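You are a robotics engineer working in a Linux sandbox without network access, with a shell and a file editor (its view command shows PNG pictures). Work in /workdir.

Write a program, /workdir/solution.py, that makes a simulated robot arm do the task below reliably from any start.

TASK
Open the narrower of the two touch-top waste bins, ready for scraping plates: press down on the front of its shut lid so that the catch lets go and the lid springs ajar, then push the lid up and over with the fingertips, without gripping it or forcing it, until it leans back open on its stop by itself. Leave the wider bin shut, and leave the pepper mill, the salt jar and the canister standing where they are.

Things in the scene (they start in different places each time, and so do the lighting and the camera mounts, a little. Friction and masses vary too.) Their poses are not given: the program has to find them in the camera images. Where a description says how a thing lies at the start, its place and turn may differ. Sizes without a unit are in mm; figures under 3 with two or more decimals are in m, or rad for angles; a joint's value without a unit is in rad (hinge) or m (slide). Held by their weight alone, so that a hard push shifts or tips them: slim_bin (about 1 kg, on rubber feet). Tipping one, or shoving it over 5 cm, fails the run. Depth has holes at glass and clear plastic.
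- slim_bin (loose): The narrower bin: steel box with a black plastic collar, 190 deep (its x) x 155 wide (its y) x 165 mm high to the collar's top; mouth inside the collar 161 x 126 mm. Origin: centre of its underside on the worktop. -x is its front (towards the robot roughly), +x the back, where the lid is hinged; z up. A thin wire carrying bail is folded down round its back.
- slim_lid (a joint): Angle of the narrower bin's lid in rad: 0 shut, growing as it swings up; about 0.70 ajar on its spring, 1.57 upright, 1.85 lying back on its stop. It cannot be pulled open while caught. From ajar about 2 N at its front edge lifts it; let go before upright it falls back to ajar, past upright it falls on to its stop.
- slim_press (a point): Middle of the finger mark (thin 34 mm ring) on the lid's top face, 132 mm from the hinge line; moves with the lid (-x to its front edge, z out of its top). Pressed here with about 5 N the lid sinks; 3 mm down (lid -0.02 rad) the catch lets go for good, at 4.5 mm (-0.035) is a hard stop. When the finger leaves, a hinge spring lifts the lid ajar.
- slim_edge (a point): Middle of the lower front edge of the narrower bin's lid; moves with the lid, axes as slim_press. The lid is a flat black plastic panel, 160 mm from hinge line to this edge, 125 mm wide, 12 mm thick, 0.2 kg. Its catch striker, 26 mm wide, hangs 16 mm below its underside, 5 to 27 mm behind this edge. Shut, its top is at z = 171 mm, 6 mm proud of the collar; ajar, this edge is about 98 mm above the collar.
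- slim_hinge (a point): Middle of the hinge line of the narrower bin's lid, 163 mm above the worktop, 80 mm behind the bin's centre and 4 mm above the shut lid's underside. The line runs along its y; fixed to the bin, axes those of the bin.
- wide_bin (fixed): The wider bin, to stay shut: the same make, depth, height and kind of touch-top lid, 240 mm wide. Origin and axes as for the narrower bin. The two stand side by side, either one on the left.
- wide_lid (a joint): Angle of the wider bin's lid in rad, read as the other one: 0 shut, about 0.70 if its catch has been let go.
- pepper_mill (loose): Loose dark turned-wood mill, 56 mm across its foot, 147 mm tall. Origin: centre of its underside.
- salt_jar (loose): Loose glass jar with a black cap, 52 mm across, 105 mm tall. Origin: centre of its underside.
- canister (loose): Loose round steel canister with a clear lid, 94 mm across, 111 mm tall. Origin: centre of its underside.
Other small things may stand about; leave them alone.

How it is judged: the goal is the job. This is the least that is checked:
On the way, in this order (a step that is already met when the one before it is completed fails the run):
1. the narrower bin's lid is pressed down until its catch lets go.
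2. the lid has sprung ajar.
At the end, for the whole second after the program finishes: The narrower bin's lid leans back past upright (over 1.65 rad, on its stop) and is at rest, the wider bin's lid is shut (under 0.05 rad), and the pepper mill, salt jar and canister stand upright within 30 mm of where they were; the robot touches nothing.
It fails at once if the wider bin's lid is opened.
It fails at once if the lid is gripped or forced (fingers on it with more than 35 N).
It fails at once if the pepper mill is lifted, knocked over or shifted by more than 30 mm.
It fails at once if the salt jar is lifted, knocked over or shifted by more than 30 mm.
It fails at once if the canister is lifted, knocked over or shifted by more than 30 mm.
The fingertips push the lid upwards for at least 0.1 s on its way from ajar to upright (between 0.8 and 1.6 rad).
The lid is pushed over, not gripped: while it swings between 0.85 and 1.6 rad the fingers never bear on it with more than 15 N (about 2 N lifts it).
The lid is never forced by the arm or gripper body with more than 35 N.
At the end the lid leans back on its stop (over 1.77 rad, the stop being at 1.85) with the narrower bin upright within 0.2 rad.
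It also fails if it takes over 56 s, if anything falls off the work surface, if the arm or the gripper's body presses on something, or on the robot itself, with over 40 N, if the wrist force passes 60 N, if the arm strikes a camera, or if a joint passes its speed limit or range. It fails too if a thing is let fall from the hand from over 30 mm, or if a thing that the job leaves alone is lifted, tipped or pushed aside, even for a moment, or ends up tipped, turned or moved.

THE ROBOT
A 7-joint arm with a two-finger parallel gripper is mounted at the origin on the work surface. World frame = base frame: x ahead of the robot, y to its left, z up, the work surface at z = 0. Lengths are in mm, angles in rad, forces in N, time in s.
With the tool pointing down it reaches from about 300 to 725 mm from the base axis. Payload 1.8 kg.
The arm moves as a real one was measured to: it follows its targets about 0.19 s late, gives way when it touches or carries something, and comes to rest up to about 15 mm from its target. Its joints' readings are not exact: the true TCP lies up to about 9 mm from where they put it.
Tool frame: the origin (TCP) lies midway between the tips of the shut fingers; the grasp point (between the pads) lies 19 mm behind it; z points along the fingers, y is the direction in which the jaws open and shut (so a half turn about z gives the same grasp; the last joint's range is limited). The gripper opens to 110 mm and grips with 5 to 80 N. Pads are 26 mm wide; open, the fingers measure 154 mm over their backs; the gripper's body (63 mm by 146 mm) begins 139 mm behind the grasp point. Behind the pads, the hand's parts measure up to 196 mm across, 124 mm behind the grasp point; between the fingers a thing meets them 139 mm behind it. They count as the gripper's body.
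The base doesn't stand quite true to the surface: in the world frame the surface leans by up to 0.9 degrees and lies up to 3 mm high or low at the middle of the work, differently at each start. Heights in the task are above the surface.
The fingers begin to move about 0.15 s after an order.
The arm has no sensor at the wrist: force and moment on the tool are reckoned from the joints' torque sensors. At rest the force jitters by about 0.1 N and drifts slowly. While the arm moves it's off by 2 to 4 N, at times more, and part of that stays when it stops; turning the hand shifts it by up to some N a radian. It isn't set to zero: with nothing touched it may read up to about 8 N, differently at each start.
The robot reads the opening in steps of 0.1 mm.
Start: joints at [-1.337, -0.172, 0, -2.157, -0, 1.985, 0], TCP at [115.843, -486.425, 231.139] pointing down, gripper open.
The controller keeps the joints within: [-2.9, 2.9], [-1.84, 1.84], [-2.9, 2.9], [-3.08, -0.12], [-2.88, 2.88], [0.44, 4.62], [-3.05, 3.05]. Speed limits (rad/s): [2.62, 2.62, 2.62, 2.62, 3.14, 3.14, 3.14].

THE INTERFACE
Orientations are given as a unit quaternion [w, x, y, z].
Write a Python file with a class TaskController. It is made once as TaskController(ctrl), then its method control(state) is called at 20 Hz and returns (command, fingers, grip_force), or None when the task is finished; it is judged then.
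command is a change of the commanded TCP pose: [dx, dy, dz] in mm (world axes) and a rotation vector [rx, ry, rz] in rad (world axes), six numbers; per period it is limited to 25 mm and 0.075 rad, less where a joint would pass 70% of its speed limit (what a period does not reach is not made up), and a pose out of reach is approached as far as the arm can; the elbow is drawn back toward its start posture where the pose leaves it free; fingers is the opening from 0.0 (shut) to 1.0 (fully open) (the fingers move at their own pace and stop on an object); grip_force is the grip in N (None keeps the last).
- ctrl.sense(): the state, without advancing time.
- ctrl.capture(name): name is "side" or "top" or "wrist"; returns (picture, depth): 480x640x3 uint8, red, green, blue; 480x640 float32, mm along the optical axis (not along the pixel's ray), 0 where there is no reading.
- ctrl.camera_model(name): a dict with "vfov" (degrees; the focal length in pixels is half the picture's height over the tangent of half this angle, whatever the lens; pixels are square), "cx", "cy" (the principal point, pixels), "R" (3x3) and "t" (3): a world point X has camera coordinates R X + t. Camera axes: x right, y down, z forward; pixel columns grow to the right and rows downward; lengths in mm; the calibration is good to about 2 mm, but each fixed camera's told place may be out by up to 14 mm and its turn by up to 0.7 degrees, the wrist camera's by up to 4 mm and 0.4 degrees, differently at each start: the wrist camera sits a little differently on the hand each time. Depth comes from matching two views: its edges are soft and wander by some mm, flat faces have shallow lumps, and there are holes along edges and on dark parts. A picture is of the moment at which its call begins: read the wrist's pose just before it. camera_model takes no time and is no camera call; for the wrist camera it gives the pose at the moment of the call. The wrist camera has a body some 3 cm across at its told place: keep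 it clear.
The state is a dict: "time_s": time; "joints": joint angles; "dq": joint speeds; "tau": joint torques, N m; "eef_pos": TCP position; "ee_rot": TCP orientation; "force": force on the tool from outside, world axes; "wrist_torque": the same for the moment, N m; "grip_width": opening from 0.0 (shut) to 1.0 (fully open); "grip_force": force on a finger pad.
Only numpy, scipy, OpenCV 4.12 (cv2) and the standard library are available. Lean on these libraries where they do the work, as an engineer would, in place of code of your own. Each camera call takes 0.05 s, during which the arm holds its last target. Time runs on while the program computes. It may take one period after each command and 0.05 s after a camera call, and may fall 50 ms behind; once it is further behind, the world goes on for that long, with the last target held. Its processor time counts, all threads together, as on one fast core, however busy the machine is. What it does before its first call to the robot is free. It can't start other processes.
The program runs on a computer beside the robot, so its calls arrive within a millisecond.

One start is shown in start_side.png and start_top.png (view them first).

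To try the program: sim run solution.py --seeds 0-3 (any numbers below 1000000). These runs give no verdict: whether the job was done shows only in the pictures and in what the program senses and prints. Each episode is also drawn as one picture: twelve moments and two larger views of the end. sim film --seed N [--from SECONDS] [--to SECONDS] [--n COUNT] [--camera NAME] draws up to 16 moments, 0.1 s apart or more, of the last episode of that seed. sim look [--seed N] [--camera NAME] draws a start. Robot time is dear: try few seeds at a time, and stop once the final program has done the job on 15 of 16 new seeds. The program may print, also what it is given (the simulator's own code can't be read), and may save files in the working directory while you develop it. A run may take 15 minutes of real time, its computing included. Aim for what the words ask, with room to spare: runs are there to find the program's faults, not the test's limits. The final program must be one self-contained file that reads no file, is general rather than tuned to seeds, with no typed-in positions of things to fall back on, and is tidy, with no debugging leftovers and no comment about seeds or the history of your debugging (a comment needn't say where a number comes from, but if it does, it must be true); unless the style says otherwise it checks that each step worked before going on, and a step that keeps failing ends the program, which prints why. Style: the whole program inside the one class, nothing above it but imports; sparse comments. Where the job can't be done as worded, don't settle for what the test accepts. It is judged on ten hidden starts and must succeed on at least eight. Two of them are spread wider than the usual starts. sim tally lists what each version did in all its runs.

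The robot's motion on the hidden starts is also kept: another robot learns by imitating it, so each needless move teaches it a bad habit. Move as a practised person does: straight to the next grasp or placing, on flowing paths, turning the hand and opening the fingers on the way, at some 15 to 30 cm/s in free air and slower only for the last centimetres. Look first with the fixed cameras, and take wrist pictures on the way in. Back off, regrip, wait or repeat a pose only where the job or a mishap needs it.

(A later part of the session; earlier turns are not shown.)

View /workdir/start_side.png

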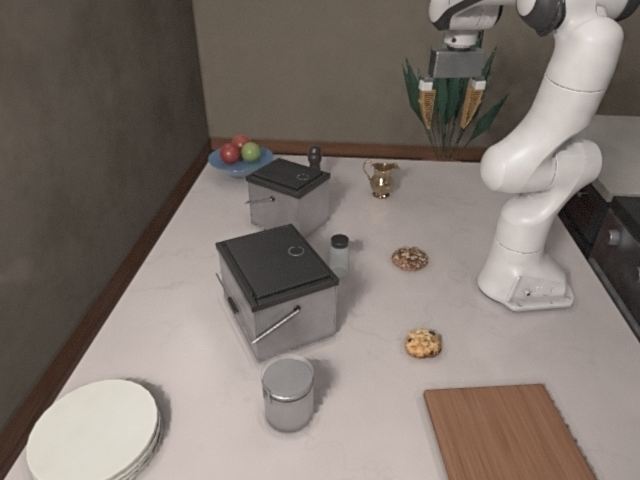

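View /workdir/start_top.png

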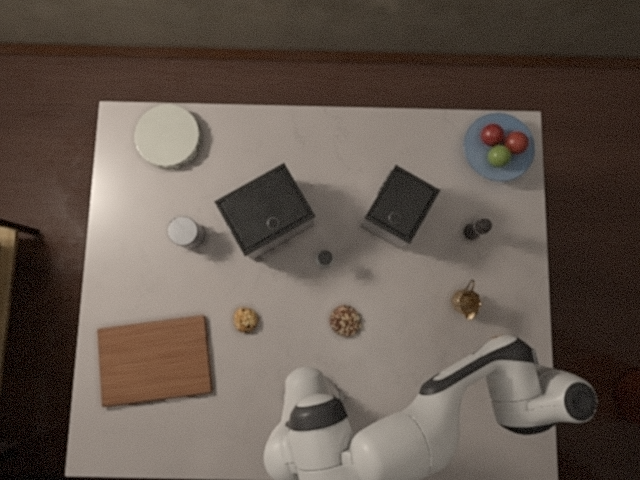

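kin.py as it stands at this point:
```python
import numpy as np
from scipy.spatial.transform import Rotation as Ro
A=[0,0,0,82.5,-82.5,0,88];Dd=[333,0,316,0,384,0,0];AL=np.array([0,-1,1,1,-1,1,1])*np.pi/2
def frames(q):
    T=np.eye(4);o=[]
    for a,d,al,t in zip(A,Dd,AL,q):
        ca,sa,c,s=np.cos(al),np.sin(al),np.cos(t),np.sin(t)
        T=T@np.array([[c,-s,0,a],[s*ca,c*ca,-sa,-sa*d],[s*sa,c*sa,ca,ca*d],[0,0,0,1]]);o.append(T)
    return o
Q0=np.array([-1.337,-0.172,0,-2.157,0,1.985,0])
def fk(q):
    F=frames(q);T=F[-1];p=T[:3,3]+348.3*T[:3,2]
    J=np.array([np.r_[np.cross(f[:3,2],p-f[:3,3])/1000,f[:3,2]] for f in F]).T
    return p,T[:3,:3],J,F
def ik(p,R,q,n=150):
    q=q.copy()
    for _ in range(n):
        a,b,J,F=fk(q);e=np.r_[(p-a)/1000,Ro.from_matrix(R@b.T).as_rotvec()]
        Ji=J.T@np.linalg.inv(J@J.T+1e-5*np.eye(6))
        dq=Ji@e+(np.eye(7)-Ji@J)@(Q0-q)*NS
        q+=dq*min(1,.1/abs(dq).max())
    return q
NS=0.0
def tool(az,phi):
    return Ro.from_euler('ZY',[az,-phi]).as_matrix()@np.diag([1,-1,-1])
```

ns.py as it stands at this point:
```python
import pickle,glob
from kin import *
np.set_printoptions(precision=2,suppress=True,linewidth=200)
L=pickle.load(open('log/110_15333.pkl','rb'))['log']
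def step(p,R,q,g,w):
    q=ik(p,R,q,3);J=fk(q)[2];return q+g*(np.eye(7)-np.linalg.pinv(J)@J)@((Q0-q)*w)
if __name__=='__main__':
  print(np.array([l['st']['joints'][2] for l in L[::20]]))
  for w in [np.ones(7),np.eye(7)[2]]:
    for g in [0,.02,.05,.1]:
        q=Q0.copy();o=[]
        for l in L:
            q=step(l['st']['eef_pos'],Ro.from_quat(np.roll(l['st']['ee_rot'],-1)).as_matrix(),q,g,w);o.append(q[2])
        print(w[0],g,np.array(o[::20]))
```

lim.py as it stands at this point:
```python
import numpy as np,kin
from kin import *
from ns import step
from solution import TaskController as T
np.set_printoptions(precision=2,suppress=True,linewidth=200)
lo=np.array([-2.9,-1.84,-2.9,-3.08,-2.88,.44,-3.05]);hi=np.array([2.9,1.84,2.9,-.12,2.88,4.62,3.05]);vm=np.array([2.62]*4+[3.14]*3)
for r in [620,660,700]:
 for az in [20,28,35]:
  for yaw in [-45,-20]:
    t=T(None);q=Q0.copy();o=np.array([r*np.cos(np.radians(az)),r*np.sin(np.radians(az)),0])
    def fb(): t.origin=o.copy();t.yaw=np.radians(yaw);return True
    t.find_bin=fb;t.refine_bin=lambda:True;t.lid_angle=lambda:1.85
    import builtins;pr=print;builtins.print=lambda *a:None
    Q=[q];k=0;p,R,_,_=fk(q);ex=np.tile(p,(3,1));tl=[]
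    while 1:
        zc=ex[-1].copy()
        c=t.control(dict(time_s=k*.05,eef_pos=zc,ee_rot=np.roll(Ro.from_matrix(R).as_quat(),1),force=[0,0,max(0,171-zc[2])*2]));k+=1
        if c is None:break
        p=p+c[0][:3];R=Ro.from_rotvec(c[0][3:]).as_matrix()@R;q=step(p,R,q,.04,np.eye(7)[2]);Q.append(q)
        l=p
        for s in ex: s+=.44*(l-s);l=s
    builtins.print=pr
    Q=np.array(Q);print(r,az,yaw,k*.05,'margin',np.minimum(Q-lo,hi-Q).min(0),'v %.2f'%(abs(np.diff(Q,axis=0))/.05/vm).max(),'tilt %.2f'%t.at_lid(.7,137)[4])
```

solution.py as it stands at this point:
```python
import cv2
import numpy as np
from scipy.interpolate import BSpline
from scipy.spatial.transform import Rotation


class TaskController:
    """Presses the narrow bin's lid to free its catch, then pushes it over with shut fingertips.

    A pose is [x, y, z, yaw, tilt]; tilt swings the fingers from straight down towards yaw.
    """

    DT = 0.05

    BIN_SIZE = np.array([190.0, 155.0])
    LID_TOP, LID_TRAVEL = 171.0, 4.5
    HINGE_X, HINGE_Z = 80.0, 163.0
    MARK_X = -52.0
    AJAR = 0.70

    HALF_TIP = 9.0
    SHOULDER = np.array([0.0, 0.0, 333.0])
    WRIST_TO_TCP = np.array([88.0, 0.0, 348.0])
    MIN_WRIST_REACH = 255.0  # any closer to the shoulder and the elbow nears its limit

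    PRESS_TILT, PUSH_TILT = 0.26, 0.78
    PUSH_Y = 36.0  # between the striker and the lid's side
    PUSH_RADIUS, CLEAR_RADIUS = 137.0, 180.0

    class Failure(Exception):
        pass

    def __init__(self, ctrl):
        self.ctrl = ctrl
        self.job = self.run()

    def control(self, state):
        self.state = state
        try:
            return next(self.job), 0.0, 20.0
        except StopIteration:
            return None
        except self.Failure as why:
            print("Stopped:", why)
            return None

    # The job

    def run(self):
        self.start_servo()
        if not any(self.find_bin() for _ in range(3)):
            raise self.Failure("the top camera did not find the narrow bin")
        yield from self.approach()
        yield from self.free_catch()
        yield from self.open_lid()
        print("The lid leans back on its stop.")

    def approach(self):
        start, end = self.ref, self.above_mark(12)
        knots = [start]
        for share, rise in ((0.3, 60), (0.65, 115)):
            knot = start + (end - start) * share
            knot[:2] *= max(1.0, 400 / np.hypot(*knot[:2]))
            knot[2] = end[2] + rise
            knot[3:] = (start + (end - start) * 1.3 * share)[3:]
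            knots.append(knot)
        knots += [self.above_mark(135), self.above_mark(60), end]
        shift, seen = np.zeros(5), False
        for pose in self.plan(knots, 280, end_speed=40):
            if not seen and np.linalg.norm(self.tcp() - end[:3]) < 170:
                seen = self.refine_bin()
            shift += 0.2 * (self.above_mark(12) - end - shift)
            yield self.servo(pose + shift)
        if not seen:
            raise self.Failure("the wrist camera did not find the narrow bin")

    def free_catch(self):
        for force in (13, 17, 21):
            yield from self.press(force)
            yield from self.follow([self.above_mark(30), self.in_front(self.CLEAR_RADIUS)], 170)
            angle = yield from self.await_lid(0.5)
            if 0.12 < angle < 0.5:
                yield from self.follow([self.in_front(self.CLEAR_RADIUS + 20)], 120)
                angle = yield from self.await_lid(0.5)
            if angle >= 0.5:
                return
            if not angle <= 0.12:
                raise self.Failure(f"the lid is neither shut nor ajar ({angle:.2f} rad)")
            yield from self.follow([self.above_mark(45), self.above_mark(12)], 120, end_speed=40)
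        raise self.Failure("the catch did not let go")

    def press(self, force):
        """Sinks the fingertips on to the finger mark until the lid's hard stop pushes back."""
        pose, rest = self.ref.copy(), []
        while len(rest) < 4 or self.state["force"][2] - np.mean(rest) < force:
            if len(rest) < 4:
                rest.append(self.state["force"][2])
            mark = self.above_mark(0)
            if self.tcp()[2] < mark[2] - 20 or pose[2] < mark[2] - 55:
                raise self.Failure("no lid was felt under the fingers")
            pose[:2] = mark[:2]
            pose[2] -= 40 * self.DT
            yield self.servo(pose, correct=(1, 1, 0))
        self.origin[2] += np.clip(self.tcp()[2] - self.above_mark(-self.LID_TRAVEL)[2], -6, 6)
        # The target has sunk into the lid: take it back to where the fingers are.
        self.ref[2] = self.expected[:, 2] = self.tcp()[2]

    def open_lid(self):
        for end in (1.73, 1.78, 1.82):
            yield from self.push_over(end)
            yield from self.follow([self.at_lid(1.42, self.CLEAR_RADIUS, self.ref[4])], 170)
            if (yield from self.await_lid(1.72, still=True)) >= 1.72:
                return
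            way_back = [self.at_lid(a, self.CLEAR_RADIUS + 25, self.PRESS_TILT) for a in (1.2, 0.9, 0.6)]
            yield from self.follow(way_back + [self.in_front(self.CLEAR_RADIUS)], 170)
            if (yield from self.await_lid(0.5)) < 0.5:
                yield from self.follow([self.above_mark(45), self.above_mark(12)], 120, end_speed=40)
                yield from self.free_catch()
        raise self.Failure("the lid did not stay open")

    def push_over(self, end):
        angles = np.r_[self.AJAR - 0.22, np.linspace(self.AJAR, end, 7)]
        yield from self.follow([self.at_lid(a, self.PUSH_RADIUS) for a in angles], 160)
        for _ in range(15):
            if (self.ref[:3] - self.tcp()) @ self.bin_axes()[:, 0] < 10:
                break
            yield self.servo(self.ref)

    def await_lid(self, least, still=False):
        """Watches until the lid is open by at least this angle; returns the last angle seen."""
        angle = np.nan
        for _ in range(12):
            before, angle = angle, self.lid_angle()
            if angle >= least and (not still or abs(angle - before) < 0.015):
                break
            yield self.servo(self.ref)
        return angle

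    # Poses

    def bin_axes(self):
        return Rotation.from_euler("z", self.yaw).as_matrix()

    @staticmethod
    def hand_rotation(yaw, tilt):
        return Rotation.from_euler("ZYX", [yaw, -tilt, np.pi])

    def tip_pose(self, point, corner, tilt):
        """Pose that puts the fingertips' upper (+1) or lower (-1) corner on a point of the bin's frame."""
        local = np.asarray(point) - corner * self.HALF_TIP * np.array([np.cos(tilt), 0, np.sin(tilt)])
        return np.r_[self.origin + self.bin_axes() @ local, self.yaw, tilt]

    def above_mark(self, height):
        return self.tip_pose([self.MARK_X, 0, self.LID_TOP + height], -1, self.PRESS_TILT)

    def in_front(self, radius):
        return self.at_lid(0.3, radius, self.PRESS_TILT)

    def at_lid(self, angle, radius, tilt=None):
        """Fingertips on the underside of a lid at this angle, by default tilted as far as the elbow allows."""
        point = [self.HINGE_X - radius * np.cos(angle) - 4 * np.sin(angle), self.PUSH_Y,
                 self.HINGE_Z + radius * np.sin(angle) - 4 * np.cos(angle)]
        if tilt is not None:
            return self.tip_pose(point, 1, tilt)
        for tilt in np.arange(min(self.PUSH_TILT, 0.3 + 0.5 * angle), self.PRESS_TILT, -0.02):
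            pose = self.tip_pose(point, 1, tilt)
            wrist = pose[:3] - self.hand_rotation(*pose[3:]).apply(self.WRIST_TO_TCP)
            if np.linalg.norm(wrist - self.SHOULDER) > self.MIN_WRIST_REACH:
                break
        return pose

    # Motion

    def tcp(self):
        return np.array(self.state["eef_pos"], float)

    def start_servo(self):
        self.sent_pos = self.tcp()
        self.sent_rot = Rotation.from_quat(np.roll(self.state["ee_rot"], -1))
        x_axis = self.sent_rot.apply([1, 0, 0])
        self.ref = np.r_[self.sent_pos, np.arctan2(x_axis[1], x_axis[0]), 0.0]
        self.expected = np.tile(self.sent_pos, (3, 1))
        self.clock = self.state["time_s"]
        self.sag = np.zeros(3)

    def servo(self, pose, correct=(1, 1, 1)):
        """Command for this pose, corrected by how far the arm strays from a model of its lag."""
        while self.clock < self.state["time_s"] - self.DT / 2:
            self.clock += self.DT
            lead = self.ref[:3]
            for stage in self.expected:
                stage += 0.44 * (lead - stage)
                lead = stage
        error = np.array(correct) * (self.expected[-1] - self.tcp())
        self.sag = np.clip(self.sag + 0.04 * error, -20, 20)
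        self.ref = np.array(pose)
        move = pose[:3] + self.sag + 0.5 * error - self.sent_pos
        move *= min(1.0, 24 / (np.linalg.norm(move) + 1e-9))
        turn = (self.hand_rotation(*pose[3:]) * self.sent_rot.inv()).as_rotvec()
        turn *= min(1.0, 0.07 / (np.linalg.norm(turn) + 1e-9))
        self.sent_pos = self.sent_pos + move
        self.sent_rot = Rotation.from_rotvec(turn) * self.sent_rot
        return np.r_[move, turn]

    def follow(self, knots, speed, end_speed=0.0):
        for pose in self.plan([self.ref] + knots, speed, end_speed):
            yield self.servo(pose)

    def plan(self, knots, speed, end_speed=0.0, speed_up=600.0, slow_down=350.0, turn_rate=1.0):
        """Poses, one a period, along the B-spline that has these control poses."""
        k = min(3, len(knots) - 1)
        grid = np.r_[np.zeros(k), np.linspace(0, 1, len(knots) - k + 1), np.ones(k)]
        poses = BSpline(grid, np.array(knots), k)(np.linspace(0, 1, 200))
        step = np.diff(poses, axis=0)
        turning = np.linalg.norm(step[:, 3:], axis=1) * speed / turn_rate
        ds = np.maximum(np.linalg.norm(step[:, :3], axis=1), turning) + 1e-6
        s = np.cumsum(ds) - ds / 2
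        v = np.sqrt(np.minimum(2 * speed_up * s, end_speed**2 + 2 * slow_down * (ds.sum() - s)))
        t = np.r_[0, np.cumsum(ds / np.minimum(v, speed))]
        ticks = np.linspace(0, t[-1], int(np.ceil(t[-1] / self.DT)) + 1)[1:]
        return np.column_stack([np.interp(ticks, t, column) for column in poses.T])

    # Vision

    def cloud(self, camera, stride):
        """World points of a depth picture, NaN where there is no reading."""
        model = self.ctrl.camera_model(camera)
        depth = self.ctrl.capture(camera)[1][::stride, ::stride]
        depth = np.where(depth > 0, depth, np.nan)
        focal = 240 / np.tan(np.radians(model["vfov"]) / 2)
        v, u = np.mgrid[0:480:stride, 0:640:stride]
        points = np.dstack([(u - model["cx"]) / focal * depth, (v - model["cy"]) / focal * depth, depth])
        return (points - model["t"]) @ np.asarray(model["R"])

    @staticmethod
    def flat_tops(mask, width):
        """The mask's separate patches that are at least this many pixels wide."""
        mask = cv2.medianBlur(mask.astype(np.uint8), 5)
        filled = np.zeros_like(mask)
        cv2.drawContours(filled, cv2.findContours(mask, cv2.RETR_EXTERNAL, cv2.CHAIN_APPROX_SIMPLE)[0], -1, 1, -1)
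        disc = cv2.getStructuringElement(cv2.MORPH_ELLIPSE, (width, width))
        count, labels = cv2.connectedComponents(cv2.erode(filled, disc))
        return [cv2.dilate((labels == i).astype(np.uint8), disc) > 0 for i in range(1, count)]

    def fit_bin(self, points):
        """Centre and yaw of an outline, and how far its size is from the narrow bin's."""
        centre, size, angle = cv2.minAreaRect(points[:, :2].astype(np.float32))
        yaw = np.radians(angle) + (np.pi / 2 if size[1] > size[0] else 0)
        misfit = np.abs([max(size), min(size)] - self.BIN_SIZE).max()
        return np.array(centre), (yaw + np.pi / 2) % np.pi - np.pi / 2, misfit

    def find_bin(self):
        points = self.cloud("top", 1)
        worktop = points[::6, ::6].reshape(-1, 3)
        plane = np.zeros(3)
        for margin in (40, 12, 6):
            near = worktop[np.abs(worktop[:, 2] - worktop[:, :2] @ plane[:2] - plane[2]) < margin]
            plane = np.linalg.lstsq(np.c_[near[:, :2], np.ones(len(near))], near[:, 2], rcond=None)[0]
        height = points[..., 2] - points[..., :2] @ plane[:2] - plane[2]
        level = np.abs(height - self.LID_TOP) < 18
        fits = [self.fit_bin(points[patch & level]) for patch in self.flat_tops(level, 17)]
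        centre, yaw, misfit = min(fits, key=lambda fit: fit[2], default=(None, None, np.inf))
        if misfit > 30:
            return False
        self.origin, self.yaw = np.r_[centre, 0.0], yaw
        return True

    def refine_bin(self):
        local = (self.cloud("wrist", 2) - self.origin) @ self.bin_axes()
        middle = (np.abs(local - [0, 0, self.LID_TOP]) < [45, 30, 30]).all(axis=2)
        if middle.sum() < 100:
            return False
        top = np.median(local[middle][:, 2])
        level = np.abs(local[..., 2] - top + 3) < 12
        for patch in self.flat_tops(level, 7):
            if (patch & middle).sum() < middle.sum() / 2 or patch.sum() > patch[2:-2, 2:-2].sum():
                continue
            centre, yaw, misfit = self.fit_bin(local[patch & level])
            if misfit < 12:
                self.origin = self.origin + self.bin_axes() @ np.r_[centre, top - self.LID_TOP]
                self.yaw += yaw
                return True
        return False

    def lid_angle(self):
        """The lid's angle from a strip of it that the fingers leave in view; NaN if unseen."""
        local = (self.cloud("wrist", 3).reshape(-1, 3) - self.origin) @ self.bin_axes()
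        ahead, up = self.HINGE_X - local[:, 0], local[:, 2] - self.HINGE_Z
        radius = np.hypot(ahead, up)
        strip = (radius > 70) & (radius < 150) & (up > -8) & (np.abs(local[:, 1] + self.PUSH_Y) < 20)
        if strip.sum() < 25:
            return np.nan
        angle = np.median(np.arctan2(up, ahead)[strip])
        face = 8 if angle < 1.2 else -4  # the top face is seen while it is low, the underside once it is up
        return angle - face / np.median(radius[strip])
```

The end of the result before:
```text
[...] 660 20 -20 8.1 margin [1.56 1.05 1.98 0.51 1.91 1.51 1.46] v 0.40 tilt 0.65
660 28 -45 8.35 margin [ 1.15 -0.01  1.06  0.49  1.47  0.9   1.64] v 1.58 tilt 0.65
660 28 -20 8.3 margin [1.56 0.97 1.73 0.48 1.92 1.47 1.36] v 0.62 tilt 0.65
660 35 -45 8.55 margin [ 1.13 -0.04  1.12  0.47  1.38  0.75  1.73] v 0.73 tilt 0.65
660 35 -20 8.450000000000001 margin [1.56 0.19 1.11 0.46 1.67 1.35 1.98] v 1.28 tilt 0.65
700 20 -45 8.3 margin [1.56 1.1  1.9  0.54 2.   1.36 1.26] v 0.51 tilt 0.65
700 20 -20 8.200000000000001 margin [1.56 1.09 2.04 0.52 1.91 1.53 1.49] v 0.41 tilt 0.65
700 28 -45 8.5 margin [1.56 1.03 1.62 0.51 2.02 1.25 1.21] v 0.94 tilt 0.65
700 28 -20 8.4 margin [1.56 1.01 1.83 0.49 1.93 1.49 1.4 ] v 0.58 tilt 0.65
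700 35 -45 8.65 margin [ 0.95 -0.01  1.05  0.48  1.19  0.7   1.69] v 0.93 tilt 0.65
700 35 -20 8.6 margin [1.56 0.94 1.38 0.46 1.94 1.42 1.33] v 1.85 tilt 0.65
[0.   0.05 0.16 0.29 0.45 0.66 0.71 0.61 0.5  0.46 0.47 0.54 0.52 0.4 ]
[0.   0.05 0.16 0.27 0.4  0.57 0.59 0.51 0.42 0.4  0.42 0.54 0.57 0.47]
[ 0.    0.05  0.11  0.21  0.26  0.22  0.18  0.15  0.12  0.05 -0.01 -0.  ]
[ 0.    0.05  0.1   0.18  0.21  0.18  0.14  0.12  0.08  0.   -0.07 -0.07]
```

```bash
cd /workdir; sed 's/\[620,660,700\]/[640]/; s/\[20,28,35\]/[28]/; s/\[-45,-20\]/[-45]/' lim.py > lim1.py; echo 'print(np.c_[np.arange(0,len(Q),5)*.05,Q[::5]])' >> lim1.py; python3 lim1.py
python3 - <<'E'
import pickle
from ns import *
for g in [.04,.05,.06]:
 for f in ['log/-4_15575.pkl','log/110_15333.pkl']:
    L=pickle.load(open(f,'rb'))['log'];q=Q0.copy();o=[]
    for l in L:
        q=step(l['st']['eef_pos'],Ro.from_quat(np.roll(l['st']['ee_rot'],-1)).as_matrix(),q,g,np.eye(7)[2]);o.append(q[2])
    print(g,np.array(o[::12])-np.array([l['st']['joints'][2] for l in L[::12]]))
E
```

```text
640 28 -45 8.3 margin [1.28 0.04 1.09 0.49 1.6  0.98 1.68] v 1.40 tilt 0.65
[[ 0.   -1.34 -0.17  0.   -2.16  0.    1.99  0.  ]
 [ 0.25 -1.31 -0.24  0.02 -2.22  0.01  2.    0.02]
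 [ 0.5  -1.26 -0.37  0.08 -2.34  0.03  2.01  0.06]
 [ 0.75 -1.18 -0.51  0.14 -2.45  0.06  2.01  0.12]
 [ 1.   -1.09 -0.64  0.2  -2.53  0.11  1.99  0.19]
 [ 1.25 -0.99 -0.75  0.27 -2.58  0.16  1.95  0.27]
 [ 1.5  -0.88 -0.82  0.35 -2.59  0.21  1.92  0.36]
 [ 1.75 -0.78 -0.86  0.43 -2.57  0.26  1.89  0.47]
 [ 2.   -0.69 -0.86  0.52 -2.52  0.29  1.87  0.58]
 [ 2.25 -0.63 -0.82  0.62 -2.44  0.31  1.87  0.7 ]
 [ 2.5  -0.6  -0.74  0.73 -2.34  0.31  1.87  0.83]
 [ 2.75 -0.6  -0.62  0.86 -2.2   0.27  1.88  0.96]
 [ 3.   -0.66 -0.46  1.04 -2.04  0.18  1.89  1.12]
 [ 3.25 -0.89 -0.21  1.42 -1.87 -0.04  1.89  1.35]
 [ 3.5  -1.32 -0.43  1.8  -1.75  0.18  1.92  1.25]
 [ 3.75 -1.34 -0.57  1.79 -1.79  0.33  1.98  1.18]
 [ 4.   -1.32 -0.67  1.76 -1.82  0.45  2.01  1.12]
 [ 4.25 -1.31 -0.75  1.73 -1.82  0.54  2.    1.07]
 [ 4.5  -1.3  -0.82  1.7  -1.83  0.62  1.98  1.02]
 [ 4.75 -1.3  -0.89  1.67 -1.83  0.7   1.97  0.98]
 [ 5.   -1.29 -0.94  1.61 -1.8   0.75  1.89  0.95]
 [ 5.25 -1.3  -1.    1.57 -1.7   0.79  1.79  0.98]
 [ 5.5  -1.32 -1.08  1.53 -1.62  0.86  1.71  0.99]
 [ 5.75 -1.32 -1.16  1.49 -1.59  0.93  1.66  0.98]
 [ 6.   -1.3  -1.3   1.41 -1.61  0.94  1.67  0.96]
 [ 6.25 -1.29 -1.47  1.33 -1.62  0.94  1.7   0.95]
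 [ 6.5  -1.32 -1.58  1.25 -1.62  0.95  1.7   0.93]
 [ 6.75 -1.38 -1.62  1.2  -1.61  1.    1.69  0.86]
 [ 7.   -1.47 -1.65  1.15 -1.6   1.06  1.69  0.8 ]
 [ 7.25 -1.53 -1.69  1.12 -1.6   1.13  1.67  0.75]
 [ 7.5  -1.56 -1.74  1.07 -1.59  1.19  1.63  0.73]
 [ 7.75 -1.58 -1.76  0.99 -1.56  1.21  1.55  0.73]
 [ 8.   -1.6  -1.78  0.91 -1.52  1.24  1.47  0.74]
 [ 8.25 -1.62 -1.8   0.86 -1.51  1.28  1.42  0.73]]
0.04 [-0.   -0.    0.    0.02  0.05  0.09  0.12  0.1   0.08  0.06  0.05 -0.   -0.05 -0.07]
0.04 [-0.   -0.   -0.    0.01  0.02  0.04  0.04  0.03  0.02  0.    0.01 -0.01  0.   -0.04 -0.09 -0.14 -0.12]
0.05 [-0.   -0.    0.    0.01  0.03  0.06  0.04  0.   -0.03 -0.03 -0.05 -0.11 -0.21 -0.2 ]
0.05 [-0.   -0.01 -0.01 -0.01 -0.01 -0.   -0.02 -0.06 -0.08 -0.09 -0.08 -0.09 -0.08 -0.13 -0.2  -0.24 -0.2 ]
0.06 [-0.   -0.   -0.   -0.    0.01  0.02 -0.02 -0.08 -0.11 -0.1  -0.12 -0.19 -0.31 -0.28]
0.06 [-0.   -0.01 -0.02 -0.03 -0.03 -0.04 -0.08 -0.13 -0.16 -0.17 -0.15 -0.15 -0.14 -0.18 -0.26 -0.3  -0.25]
```

```bash
cd /workdir; cat > lim2.py <<'E'
import numpy as np,sys,builtins
from kin import *
from ns import step
from multiprocessing import Pool
src=open('solution.py').read()
vm=np.array([2.62]*4+[3.14]*3)
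def run(a):
    rep,r,az,yaw=a;g={'print':lambda *a:None};s=src
    for x,y in rep: assert x in s; s=s.replace(x,y)
    exec(s,g);t=g['TaskController'](None);q=Q0.copy();o=np.array([r*np.cos(np.radians(az)),r*np.sin(np.radians(az)),0])
    def fb(): t.origin=o.copy();t.yaw=np.radians(yaw);return True
    t.find_bin=fb;t.refine_bin=lambda:True;t.lid_angle=lambda:1.85
    Q=[q];k=0;p,R,_,_=fk(q);ex=np.tile(p,(3,1))
    while 1:
        zc=ex[-1].copy()
        c=t.control(dict(time_s=k*.05,eef_pos=zc,ee_rot=np.roll(Ro.from_matrix(R).as_quat(),1),force=[0,0,max(0,171-zc[2])*2]));k+=1
        if c is None:break
        p=p+c[0][:3];R=Ro.from_rotvec(c[0][3:]).as_matrix()@R;q=step(p,R,q,.04,np.eye(7)[2]);Q.append(q);l=p
        for s in ex: s+=.44*(l-s);l=s
    Q=np.array(Q);return '%.2f/%.2f/%.1f'%(abs(Q[:,2]).max(),(abs(np.diff(Q,axis=0))/.05/vm).max(),k*.05)
cases=[(480,30,-40),(560,22,-10),(560,30,-45),(640,28,-45),(700,35,-45),(700,35,0),(700,20,-45)]
o='400 / np.hypot(*knot[:2])'
with Pool(4) as P:
  for f in ['400','460','520','580','0.9*np.hypot(*end[:2])','np.hypot(*end[:2])','1.05*np.hypot(*end[:2])']:
    print(f,P.map(run,[([(o,f+' / np.hypot(*knot[:2])')],)+c for c in cases]))
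E
OMP_NUM_THREADS=1 python3 lim2.py
```

```text
400 ['1.21/0.25/8.0', '0.84/0.29/7.9', '1.59/0.39/8.2', '1.81/1.40/8.3', '1.85/0.93/8.7', '1.09/0.58/8.6', '1.00/0.51/8.3']
460 ['1.01/0.32/8.1', '0.76/0.31/8.0', '1.21/0.29/8.2', '1.07/0.52/8.4', '1.17/0.67/8.7', '0.89/0.40/8.6', '0.89/0.42/8.3']
520 ['0.89/0.32/8.2', '0.69/0.32/8.1', '0.93/0.28/8.4', '0.84/0.30/8.5', '0.89/0.39/8.8', '0.76/0.38/8.7', '0.73/0.30/8.4']
580 ['0.76/0.31/8.5', '0.61/0.33/8.3', '0.75/0.28/8.6', '0.68/0.26/8.7', '0.71/0.31/9.0', '0.65/0.38/8.8', '0.60/0.26/8.5']
0.9*np.hypot(*end[:2]) ['1.09/0.30/8.0', '0.75/0.31/8.0', '1.03/0.28/8.3', '0.71/0.26/8.6', '0.61/0.27/9.1', '0.62/0.38/8.9', '0.53/0.26/8.6']
np.hypot(*end[:2]) ['1.00/0.32/8.1', '0.68/0.32/8.1', '0.83/0.28/8.5', '0.57/0.26/8.8', '0.47/0.25/9.3', '0.52/0.38/9.1', '0.42/0.26/8.8']
1.05*np.hypot(*end[:2]) ['0.95/0.32/8.2', '0.65/0.33/8.2', '0.76/0.28/8.6', '0.51/0.26/8.9', '0.42/0.25/9.5', '0.47/0.38/9.2', '0.37/0.26/9.0']
```

```bash
cd /workdir; python3 - <<'E'
s=open('solution.py').read()
s=s.replace("""            knot[:2] *= max(1.0, 400 / np.hypot(*knot[:2]))
""","""            # Cutting close by the base would swing the elbow out sideways.
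            knot[:2] *= max(1.0, np.hypot(*end[:2]) / np.hypot(*knot[:2]))
""")
open('solution.py','w').write(s)
E
cat solution.py devtail.py > dev.py; mv log/* log_old/; sim run dev.py --seeds 10,11,15,4 || sim run dev.py --seeds 10-13
cat > summ.py <<'E'
import pickle,glob,numpy as np
from scipy.spatial.transform import Rotation as Ro
from solution import TaskController as T
np.set_printoptions(precision=2,suppress=True,linewidth=200)
class C:
    def camera_model(s,n): return s.m
    def capture(s,n): return s.im,s.d
for f in sorted(glob.glob('log/*')):
    D=pickle.load(open(f,'rb'));B=Ro.from_euler('z',D['yaw']).as_matrix();o=D['origin'];L=D['log']
    c=C();t=T(c);fb=t.fit_bin;M=[]
    def spy(p):
        r=fb(p);M.append(r[2]);return r
    t.fit_bin=spy;seen=False;A=[];nw=0
    for i,(n,st,c.m,c.im,c.d) in enumerate(D['pics']):
        if n=='top': t.find_bin();o0=t.origin.copy();y0=t.yaw
        elif not seen: seen=t.refine_bin();nw+=1;o1=t.origin.copy();t.origin=o if seen else t.origin
        else: A.append(t.lid_angle())
    Q=np.array([l['st']['joints'] for l in L])
    c_=np.array([(l['st']['eef_pos']+9*Ro.from_quat(np.roll(l['st']['ee_rot'],-1)).as_matrix()[:,0]-o)@B for l in L])
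    ip=max(i for i,l in enumerate(L) if l['ph']=='press');p=c_[ip];c_=c_[ip:]
    a=np.arctan2(c_[:,2]-163,80-c_[:,0])+.03;r=np.hypot(c_[:,2]-163,80-c_[:,0]);k=(a>.65)&(np.arange(len(a))<=a.argmax())
    print(f,'bin',o.round(),'yaw %.2f'%D['yaw'],'corr',(o1-o0).round(),'%.3f'%(D['yaw']-y0),'dz %.1f'%(o[2]-o1[2]),'misfit',np.round(M),'looks',nw,'lid',np.array(A))
    print('     press',p[:2].round(),'r %.0f-%.0f y %.0f-%.0f amax %.2f q3 %.2f q4 %.2f'%(r[k].min(),r[k].max(),c_[k,1].min(),c_[k,1].max(),a.max(),abs(Q[:,2]).max(),Q[:,3].min()))
E
python3 summ.py
```

```text
seed 10: ran (10.16 s, 0.06 s of it while the program computed)
  peaks (forces smoothed over 0.04 s; joint_speed as a share of its limit): {'wrist_N': 17.38, 'joint_speed': 0.33}
  printed:
    The lid leans back on its stop.
    log/-26_15754.pkl
seed 11: ran (9.9 s)
  peaks (forces smoothed over 0.04 s; joint_speed as a share of its limit): {'wrist_N': 13.25, 'joint_speed': 0.26}
  printed:
    The lid leans back on its stop.
    log/293_15569.pkl
seed 15: ran (10.0 s)
  peaks (forces smoothed over 0.04 s; joint_speed as a share of its limit): {'wrist_N': 16.29, 'joint_speed': 0.33}
  printed:
    The lid leans back on its stop.
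    log/272_15573.pkl
seed 4: ran (9.87 s, 0.07 s of it while the program computed)
  peaks (forces smoothed over 0.04 s; joint_speed as a share of its limit): {'wrist_N': 13.43, 'joint_speed': 0.29}
  printed:
    The lid leans back on its stop.
    log/276_15488.pkl
seed 4 drawn, picture: /workdir/pics/film_15_4.png
seed 10 drawn, picture: /workdir/pics/film_15_10.png
seed 11 drawn, picture: /workdir/pics/film_15_11.png
seed 15 drawn, picture: /workdir/pics/film_15_15.png
4 run
log/-26_15754.pkl bin [563. 184.   5.] yaw -0.27 corr [ 4. -6.  3.] 0.040 dz 2.1 misfit [13. 42.  1.] looks 1 lid [0.37 0.53 1.84 1.84]
     press [-35.   0.] r 133-141 y 29-38 amax 1.72 q3 0.61 q4 -2.41
log/272_15573.pkl bin [537. 162.   3.] yaw -0.56 corr [11. -8.  3.] 0.025 dz -0.4 misfit [46. 15.  1.] looks 1 lid [0.37 0.53 1.81 1.81]
     press [-35.  -0.] r 133-141 y 28-37 amax 1.72 q3 0.69 q4 -2.33
log/276_15488.pkl bin [548. 178.   5.] yaw -0.09 corr [  9. -12.   3.] 0.003 dz 2.2 misfit [46. 14.  3.] looks 1 lid [0.35 0.51 1.84 1.84]
     press [-34.   0.] r 133-142 y 31-40 amax 1.72 q3 0.56 q4 -2.61
log/293_15569.pkl bin [452. 267.  -2.] yaw -0.11 corr [22. -8. -4.] 0.021 dz 2.3 misfit [40. 15.  1.] looks 1 lid [0.41 0.56 1.82 1.82]
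     press [-35.   1.] r 135-141 y 30-39 amax 1.73 q3 0.67 q4 -2.59
```

```bash
cd /workdir; python3 - <<'E'
s=open('solution.py').read()
def rep(a,b):
    global s
    assert a in s; s=s.replace(a,b)
rep("if not angle <= 0.12:","if angle > 0.12:")
rep("""            if (yield from self.await_lid(0.5)) < 0.5:
                yield from self.follow([self.above_mark(45), self.above_mark(12)], 120, end_speed=40)
                yield from self.free_catch()
""","""            angle = yield from self.await_lid(0.5)
            if angle >= 1.72:
                return
            if angle < 0.5:
                raise self.Failure("the lid fell too low to get the fingers under it")
""")
rep("""            yield self.servo(self.ref)
        return angle
""","""            yield self.servo(self.ref)
        if np.isnan(angle):
            raise self.Failure("the wrist camera lost sight of the lid")
        return angle
""")
open('solution.py','w').write(s)
rep("(13, 17, 21)","(-5, 17, 21)");rep("(1.73, 1.78, 1.82)","(1.25, 1.78, 1.82)")
open('dev.py','w').write(s+open('devtail.py').read())
E
mv log/* log_old/; sim run dev.py --seeds 5; python3 summ.py; sim film --seed 5 --from 2.5 --n 16 --camera side
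```

```text
seed 5: ran (12.85 s)
  peaks (forces smoothed over 0.04 s; joint_speed as a share of its limit): {'wrist_N': 20.45, 'joint_speed': 0.39}
  printed:
    Stopped: the wrist camera lost sight of the lid
    log/161_15368.pkl
seed 5 drawn, picture: /workdir/pics/film_16_5.png
1 run
log/161_15368.pkl bin [ 531. -272.   -2.] yaw -0.39 corr [ 5. -9. -3.] 0.065 dz 0.6 misfit [39. 13.  2.] looks 1 lid [0.03 0.03 0.03 0.03 0.03 0.03 0.03 0.03 0.03 0.03 0.03 0.03 0.36 0.52 1.38  nan  nan  nan  nan  nan  nan  nan  nan  nan  nan  nan]
     press [-33.   1.] r 134-181 y 34-38 amax 1.45 q3 0.28 q4 -2.75
picture: /workdir/pics/part_1_5.png
```

View /workdir/pics/film_16_5.png

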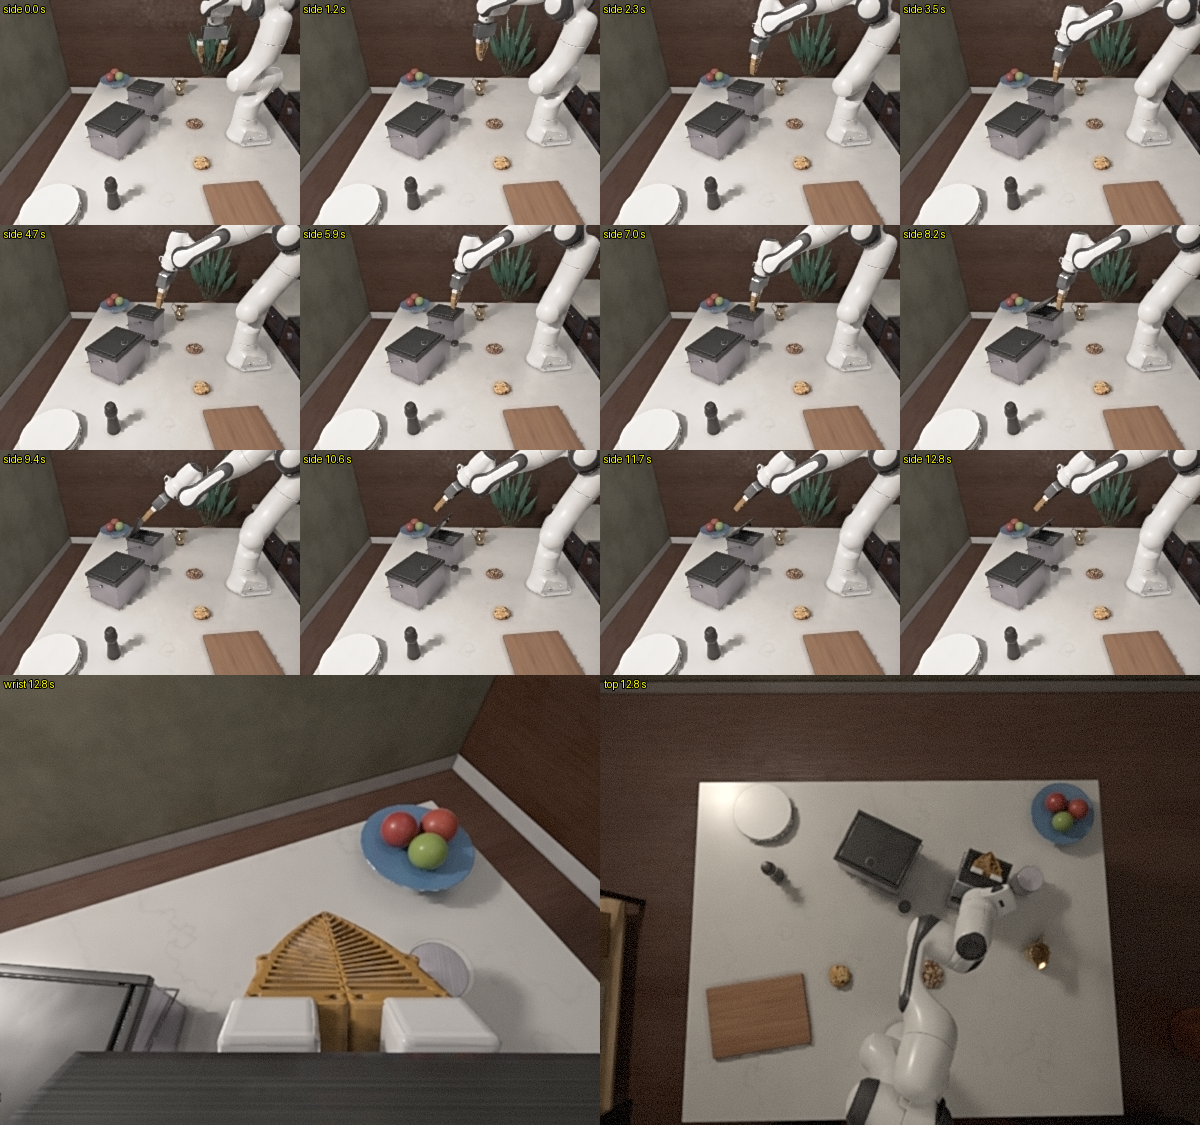

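```bash
cd /workdir; python3 - <<'E'
s=open('solution.py').read()
def rep(a,b):
    global s
    assert a in s; s=s.replace(a,b)
rep("""        if np.isnan(angle):
            raise self.Failure("the wrist camera lost sight of the lid")
""","")
rep("if angle > 0.12:","if np.isnan(angle) or angle > 0.12:")
rep("""            if angle < 0.5:
                raise self.Failure("the lid fell too low to get the fingers under it")""","""            if np.isnan(angle) or angle < 0.5:
                raise self.Failure(f"the lid is neither ajar nor open ({angle:.2f} rad)")""")
rep("returns the last angle seen.","returns the last reading, NaN if hidden.")
open('solution.py','w').write(s)
rep("(1.73, 1.78, 1.82)","(1.25, 1.78, 1.82)")
open('dev.py','w').write(s+open('devtail.py').read())
E
mv log/* log_old/; sim run dev.py --seeds 5; python3 summ.py
```

```text
seed 5: ran (14.1 s)
  peaks (forces smoothed over 0.04 s; joint_speed as a share of its limit): {'wrist_N': 16.72, 'joint_speed': 0.55}
  printed:
    The lid leans back on its stop.
    log/161_15368.pkl
seed 5 drawn, picture: /workdir/pics/film_17_5.png
1 run
log/161_15368.pkl bin [ 531. -272.   -2.] yaw -0.39 corr [ 5. -9. -3.] 0.065 dz 0.8 misfit [39. 13.  2.] looks 1 lid [0.33 0.48 0.63 1.38  nan  nan  nan  nan  nan  nan  nan  nan  nan  nan  nan 0.73 1.86 1.86]
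     press [-35.   2.] r 132-211 y 33-41 amax 1.78 q3 0.28 q4 -2.74
```

```bash
cd /workdir; sim run solution.py --seeds 100-107
```

```text
seed 100: ran (9.92 s, 0.12 s of it while the program computed)
  peaks (forces smoothed over 0.04 s; joint_speed as a share of its limit): {'wrist_N': 13.94, 'joint_speed': 0.34}
  printed:
    The lid leans back on its stop.
seed 101: ran (9.2 s, 0.05 s of it while the program computed)
  peaks (forces smoothed over 0.04 s; joint_speed as a share of its limit): {'wrist_N': 15.87, 'joint_speed': 0.26}
  printed:
    The lid leans back on its stop.
seed 102: ran (10.55 s, 0.1 s of it while the program computed)
  peaks (forces smoothed over 0.04 s; joint_speed as a share of its limit): {'wrist_N': 13.86, 'joint_speed': 0.39}
  printed:
    The lid leans back on its stop.
seed 103: ran (8.7 s)
  peaks (forces smoothed over 0.04 s; joint_speed as a share of its limit): {'wrist_N': 13.18, 'joint_speed': 0.3}
  printed:
    The lid leans back on its stop.
seed 104: ran (10.37 s, 0.07 s of it while the program computed)
  peaks (forces smoothed over 0.04 s; joint_speed as a share of its limit): {'wrist_N': 13.87, 'joint_speed': 0.33}
  printed:
    The lid leans back on its stop.
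seed 105: ran (10.05 s)
  peaks (forces smoothed over 0.04 s; joint_speed as a share of its limit): {'wrist_N': 17.28, 'joint_speed': 0.36}
  printed:
    The lid leans back on its stop.
seed 106: ran (8.81 s, 0.06 s of it while the program computed)
  peaks (forces smoothed over 0.04 s; joint_speed as a share of its limit): {'wrist_N': 13.73, 'joint_speed': 0.29}
  printed:
    The lid leans back on its stop.
seed 107: ran (9.25 s)
  peaks (forces smoothed over 0.04 s; joint_speed as a share of its limit): {'wrist_N': 14.03, 'joint_speed': 0.35}
  printed:
    The lid leans back on its stop.
seed 100 drawn, picture: /workdir/pics/film_25_100.png
seed 101 drawn, picture: /workdir/pics/film_25_101.png
seed 102 drawn, picture: /workdir/pics/film_25_102.png
seed 103 drawn, picture: /workdir/pics/film_25_103.png
seed 104 drawn, picture: /workdir/pics/film_25_104.png
seed 105 drawn, picture: /workdir/pics/film_25_105.png
seed 106 drawn, picture: /workdir/pics/film_25_106.png
seed 107 drawn, picture: /workdir/pics/film_25_107.png
8 run
```

```bash
cd /workdir; sim run solution.py --seeds 108-115 | grep -v drawn; sim tally; python3 -c "
import cv2,glob,numpy as np
for name,R in (('a',range(100,108)),('b',range(108,116))):
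    T=[]
    for s in R:
        im=cv2.imread(glob.glob(f'pics/film_*_{s}.png')[0])
        T.append(np.hstack([im[:225,:300],im[450:675,900:],cv2.resize(im[675:,:600],(300,225))]))
    cv2.imwrite(name+'.png',np.hstack([np.vstack(T[:4]),np.vstack(T[4:])]))"
```

View /workdir/a.png

View /workdir/b.png

```text
seed 108: ran (10.31 s, 0.11 s of it while the program computed)
  peaks (forces smoothed over 0.04 s; joint_speed as a share of its limit): {'wrist_N': 13.38, 'joint_speed': 0.33}
  printed:
    The lid leans back on its stop.
seed 109: ran (9.02 s, 0.12 s of it while the program computed)
  peaks (forces smoothed over 0.04 s; joint_speed as a share of its limit): {'wrist_N': 13.85, 'joint_speed': 0.39}
  printed:
    The lid leans back on its stop.
seed 110: ran (8.95 s, 0.1 s of it while the program computed)
  peaks (forces smoothed over 0.04 s; joint_speed as a share of its limit): {'wrist_N': 17.97, 'joint_speed': 0.32}
  printed:
    The lid leans back on its stop.
seed 111: ran (10.05 s)
  peaks (forces smoothed over 0.04 s; joint_speed as a share of its limit): {'wrist_N': 13.47, 'joint_speed': 0.28}
  printed:
    The lid leans back on its stop.
seed 112: ran (10.66 s, 0.06 s of it while the program computed)
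  peaks (forces smoothed over 0.04 s; joint_speed as a share of its limit): {'wrist_N': 16.06, 'joint_speed': 0.35}
  printed:
    The lid leans back on its stop.
seed 113: ran (9.95 s, 0.05 s of it while the program computed)
  peaks (forces smoothed over 0.04 s; joint_speed as a share of its limit): {'wrist_N': 13.93, 'joint_speed': 0.37}
  printed:
    The lid leans back on its stop.
seed 114: ran (8.73 s, 0.13 s of it while the program computed)
  peaks (forces smoothed over 0.04 s; joint_speed as a share of its limit): {'wrist_N': 13.4, 'joint_speed': 0.35}
  printed:
    The lid leans back on its stop.
seed 115: ran (8.4 s)
  peaks (forces smoothed over 0.04 s; joint_speed as a share of its limit): {'wrist_N': 14.44, 'joint_speed': 0.33}
  printed:
    The lid leans back on its stop.
8 run
version 1, grab.py: 6 runs, on seeds 0-5; peak wrist force 0 N, highest fall 0 mm, largest shift of a thing to be left alone 0 mm
version 2, dev.py: 1 runs, on seeds 0; peak wrist force 11 N, highest fall 0 mm, largest shift of a thing to be left alone 0 mm
version 3, dev.py: 2 runs, on seeds 2-3; peak wrist force 0 N, highest fall 0 mm, largest shift of a thing to be left alone 0 mm
version 4, dev.py: 2 runs, on seeds 2-3; peak wrist force 15 N, highest fall 0 mm, largest shift of a thing to be left alone 0 mm
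version 5, dev.py: 4 runs, on seeds 4,10-11,15; peak wrist force 17 N, highest fall 0 mm, largest shift of a thing to be left alone 0 mm
version 6, dev.py: 1 runs, on seeds 5; peak wrist force 20 N, highest fall 0 mm, largest shift of a thing to be left alone 0 mm
version 7, dev.py: 1 runs, on seeds 5; peak wrist force 17 N, highest fall 0 mm, largest shift of a thing to be left alone 0 mm
version 8, solution.py as it stands: 16 runs, on seeds 100-115; peak wrist force 18 N, highest fall 0 mm, largest shift of a thing to be left alone 0 mm
```

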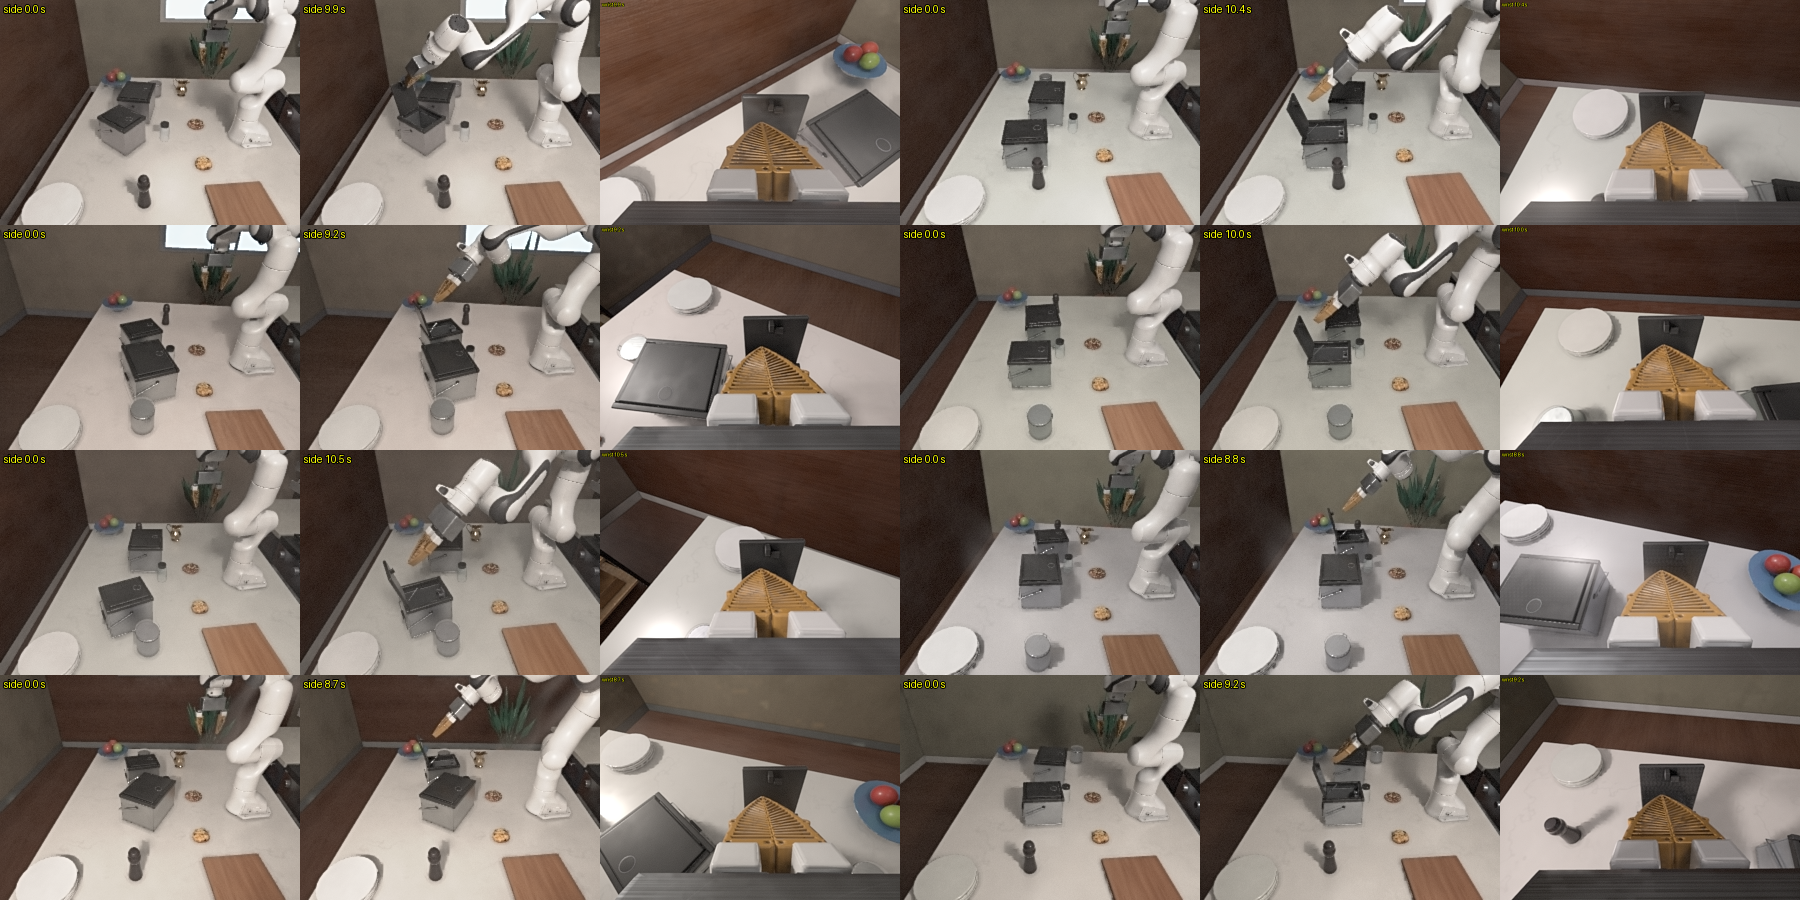

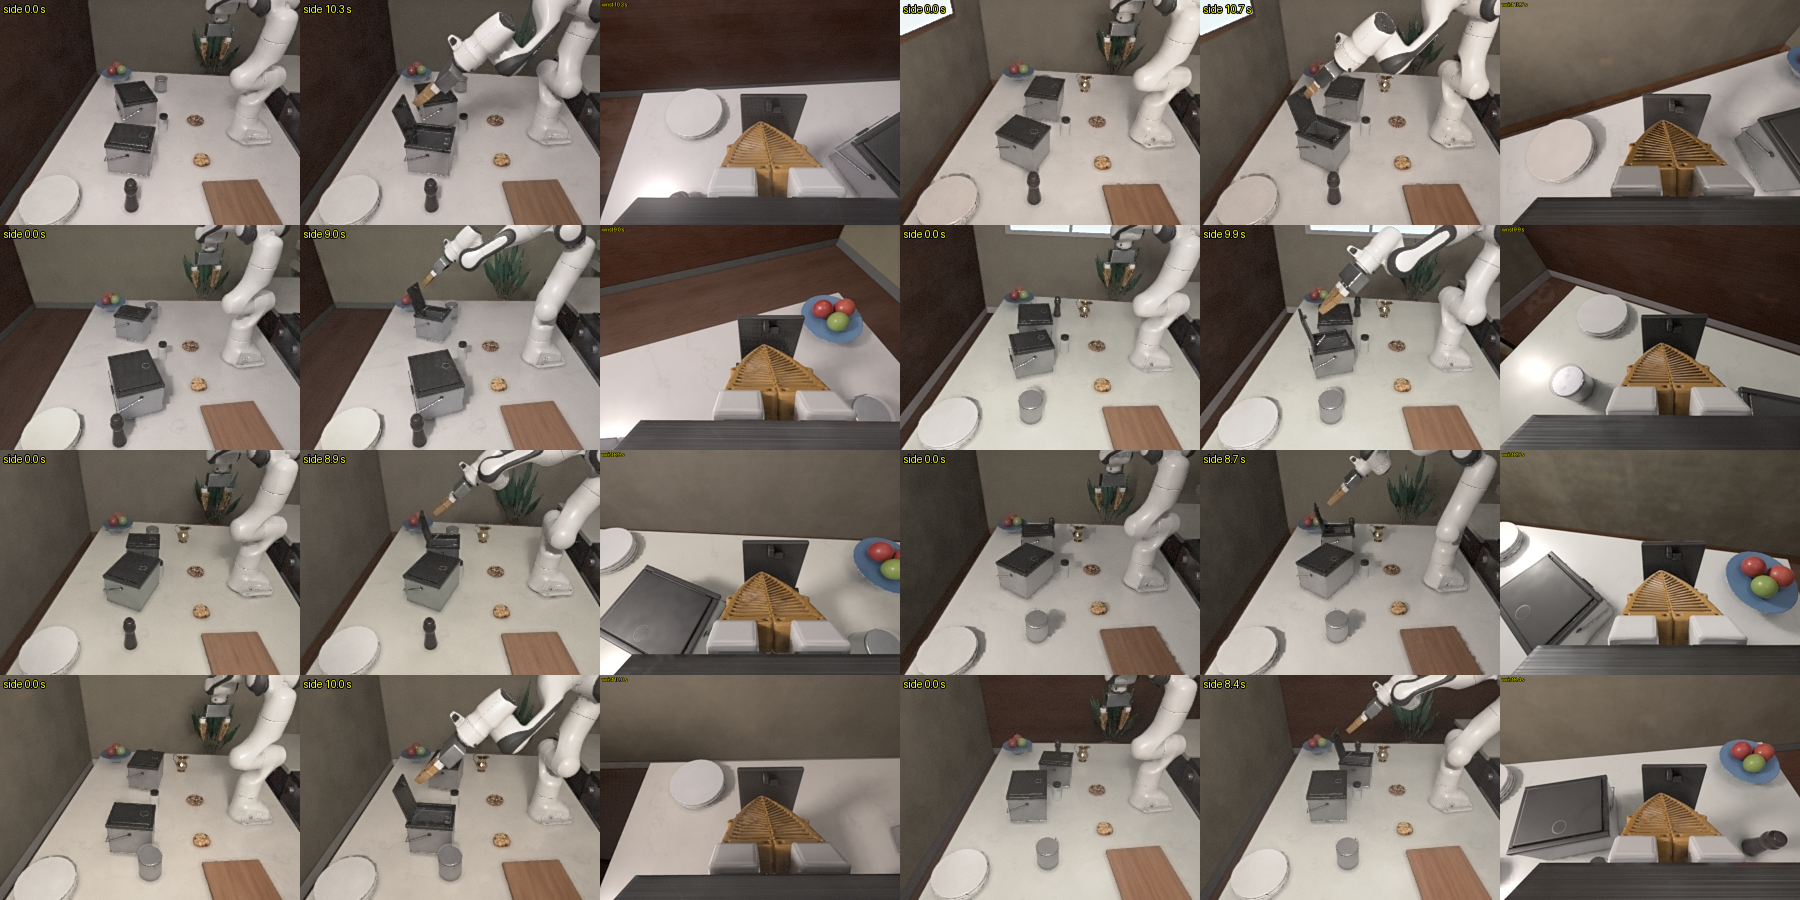

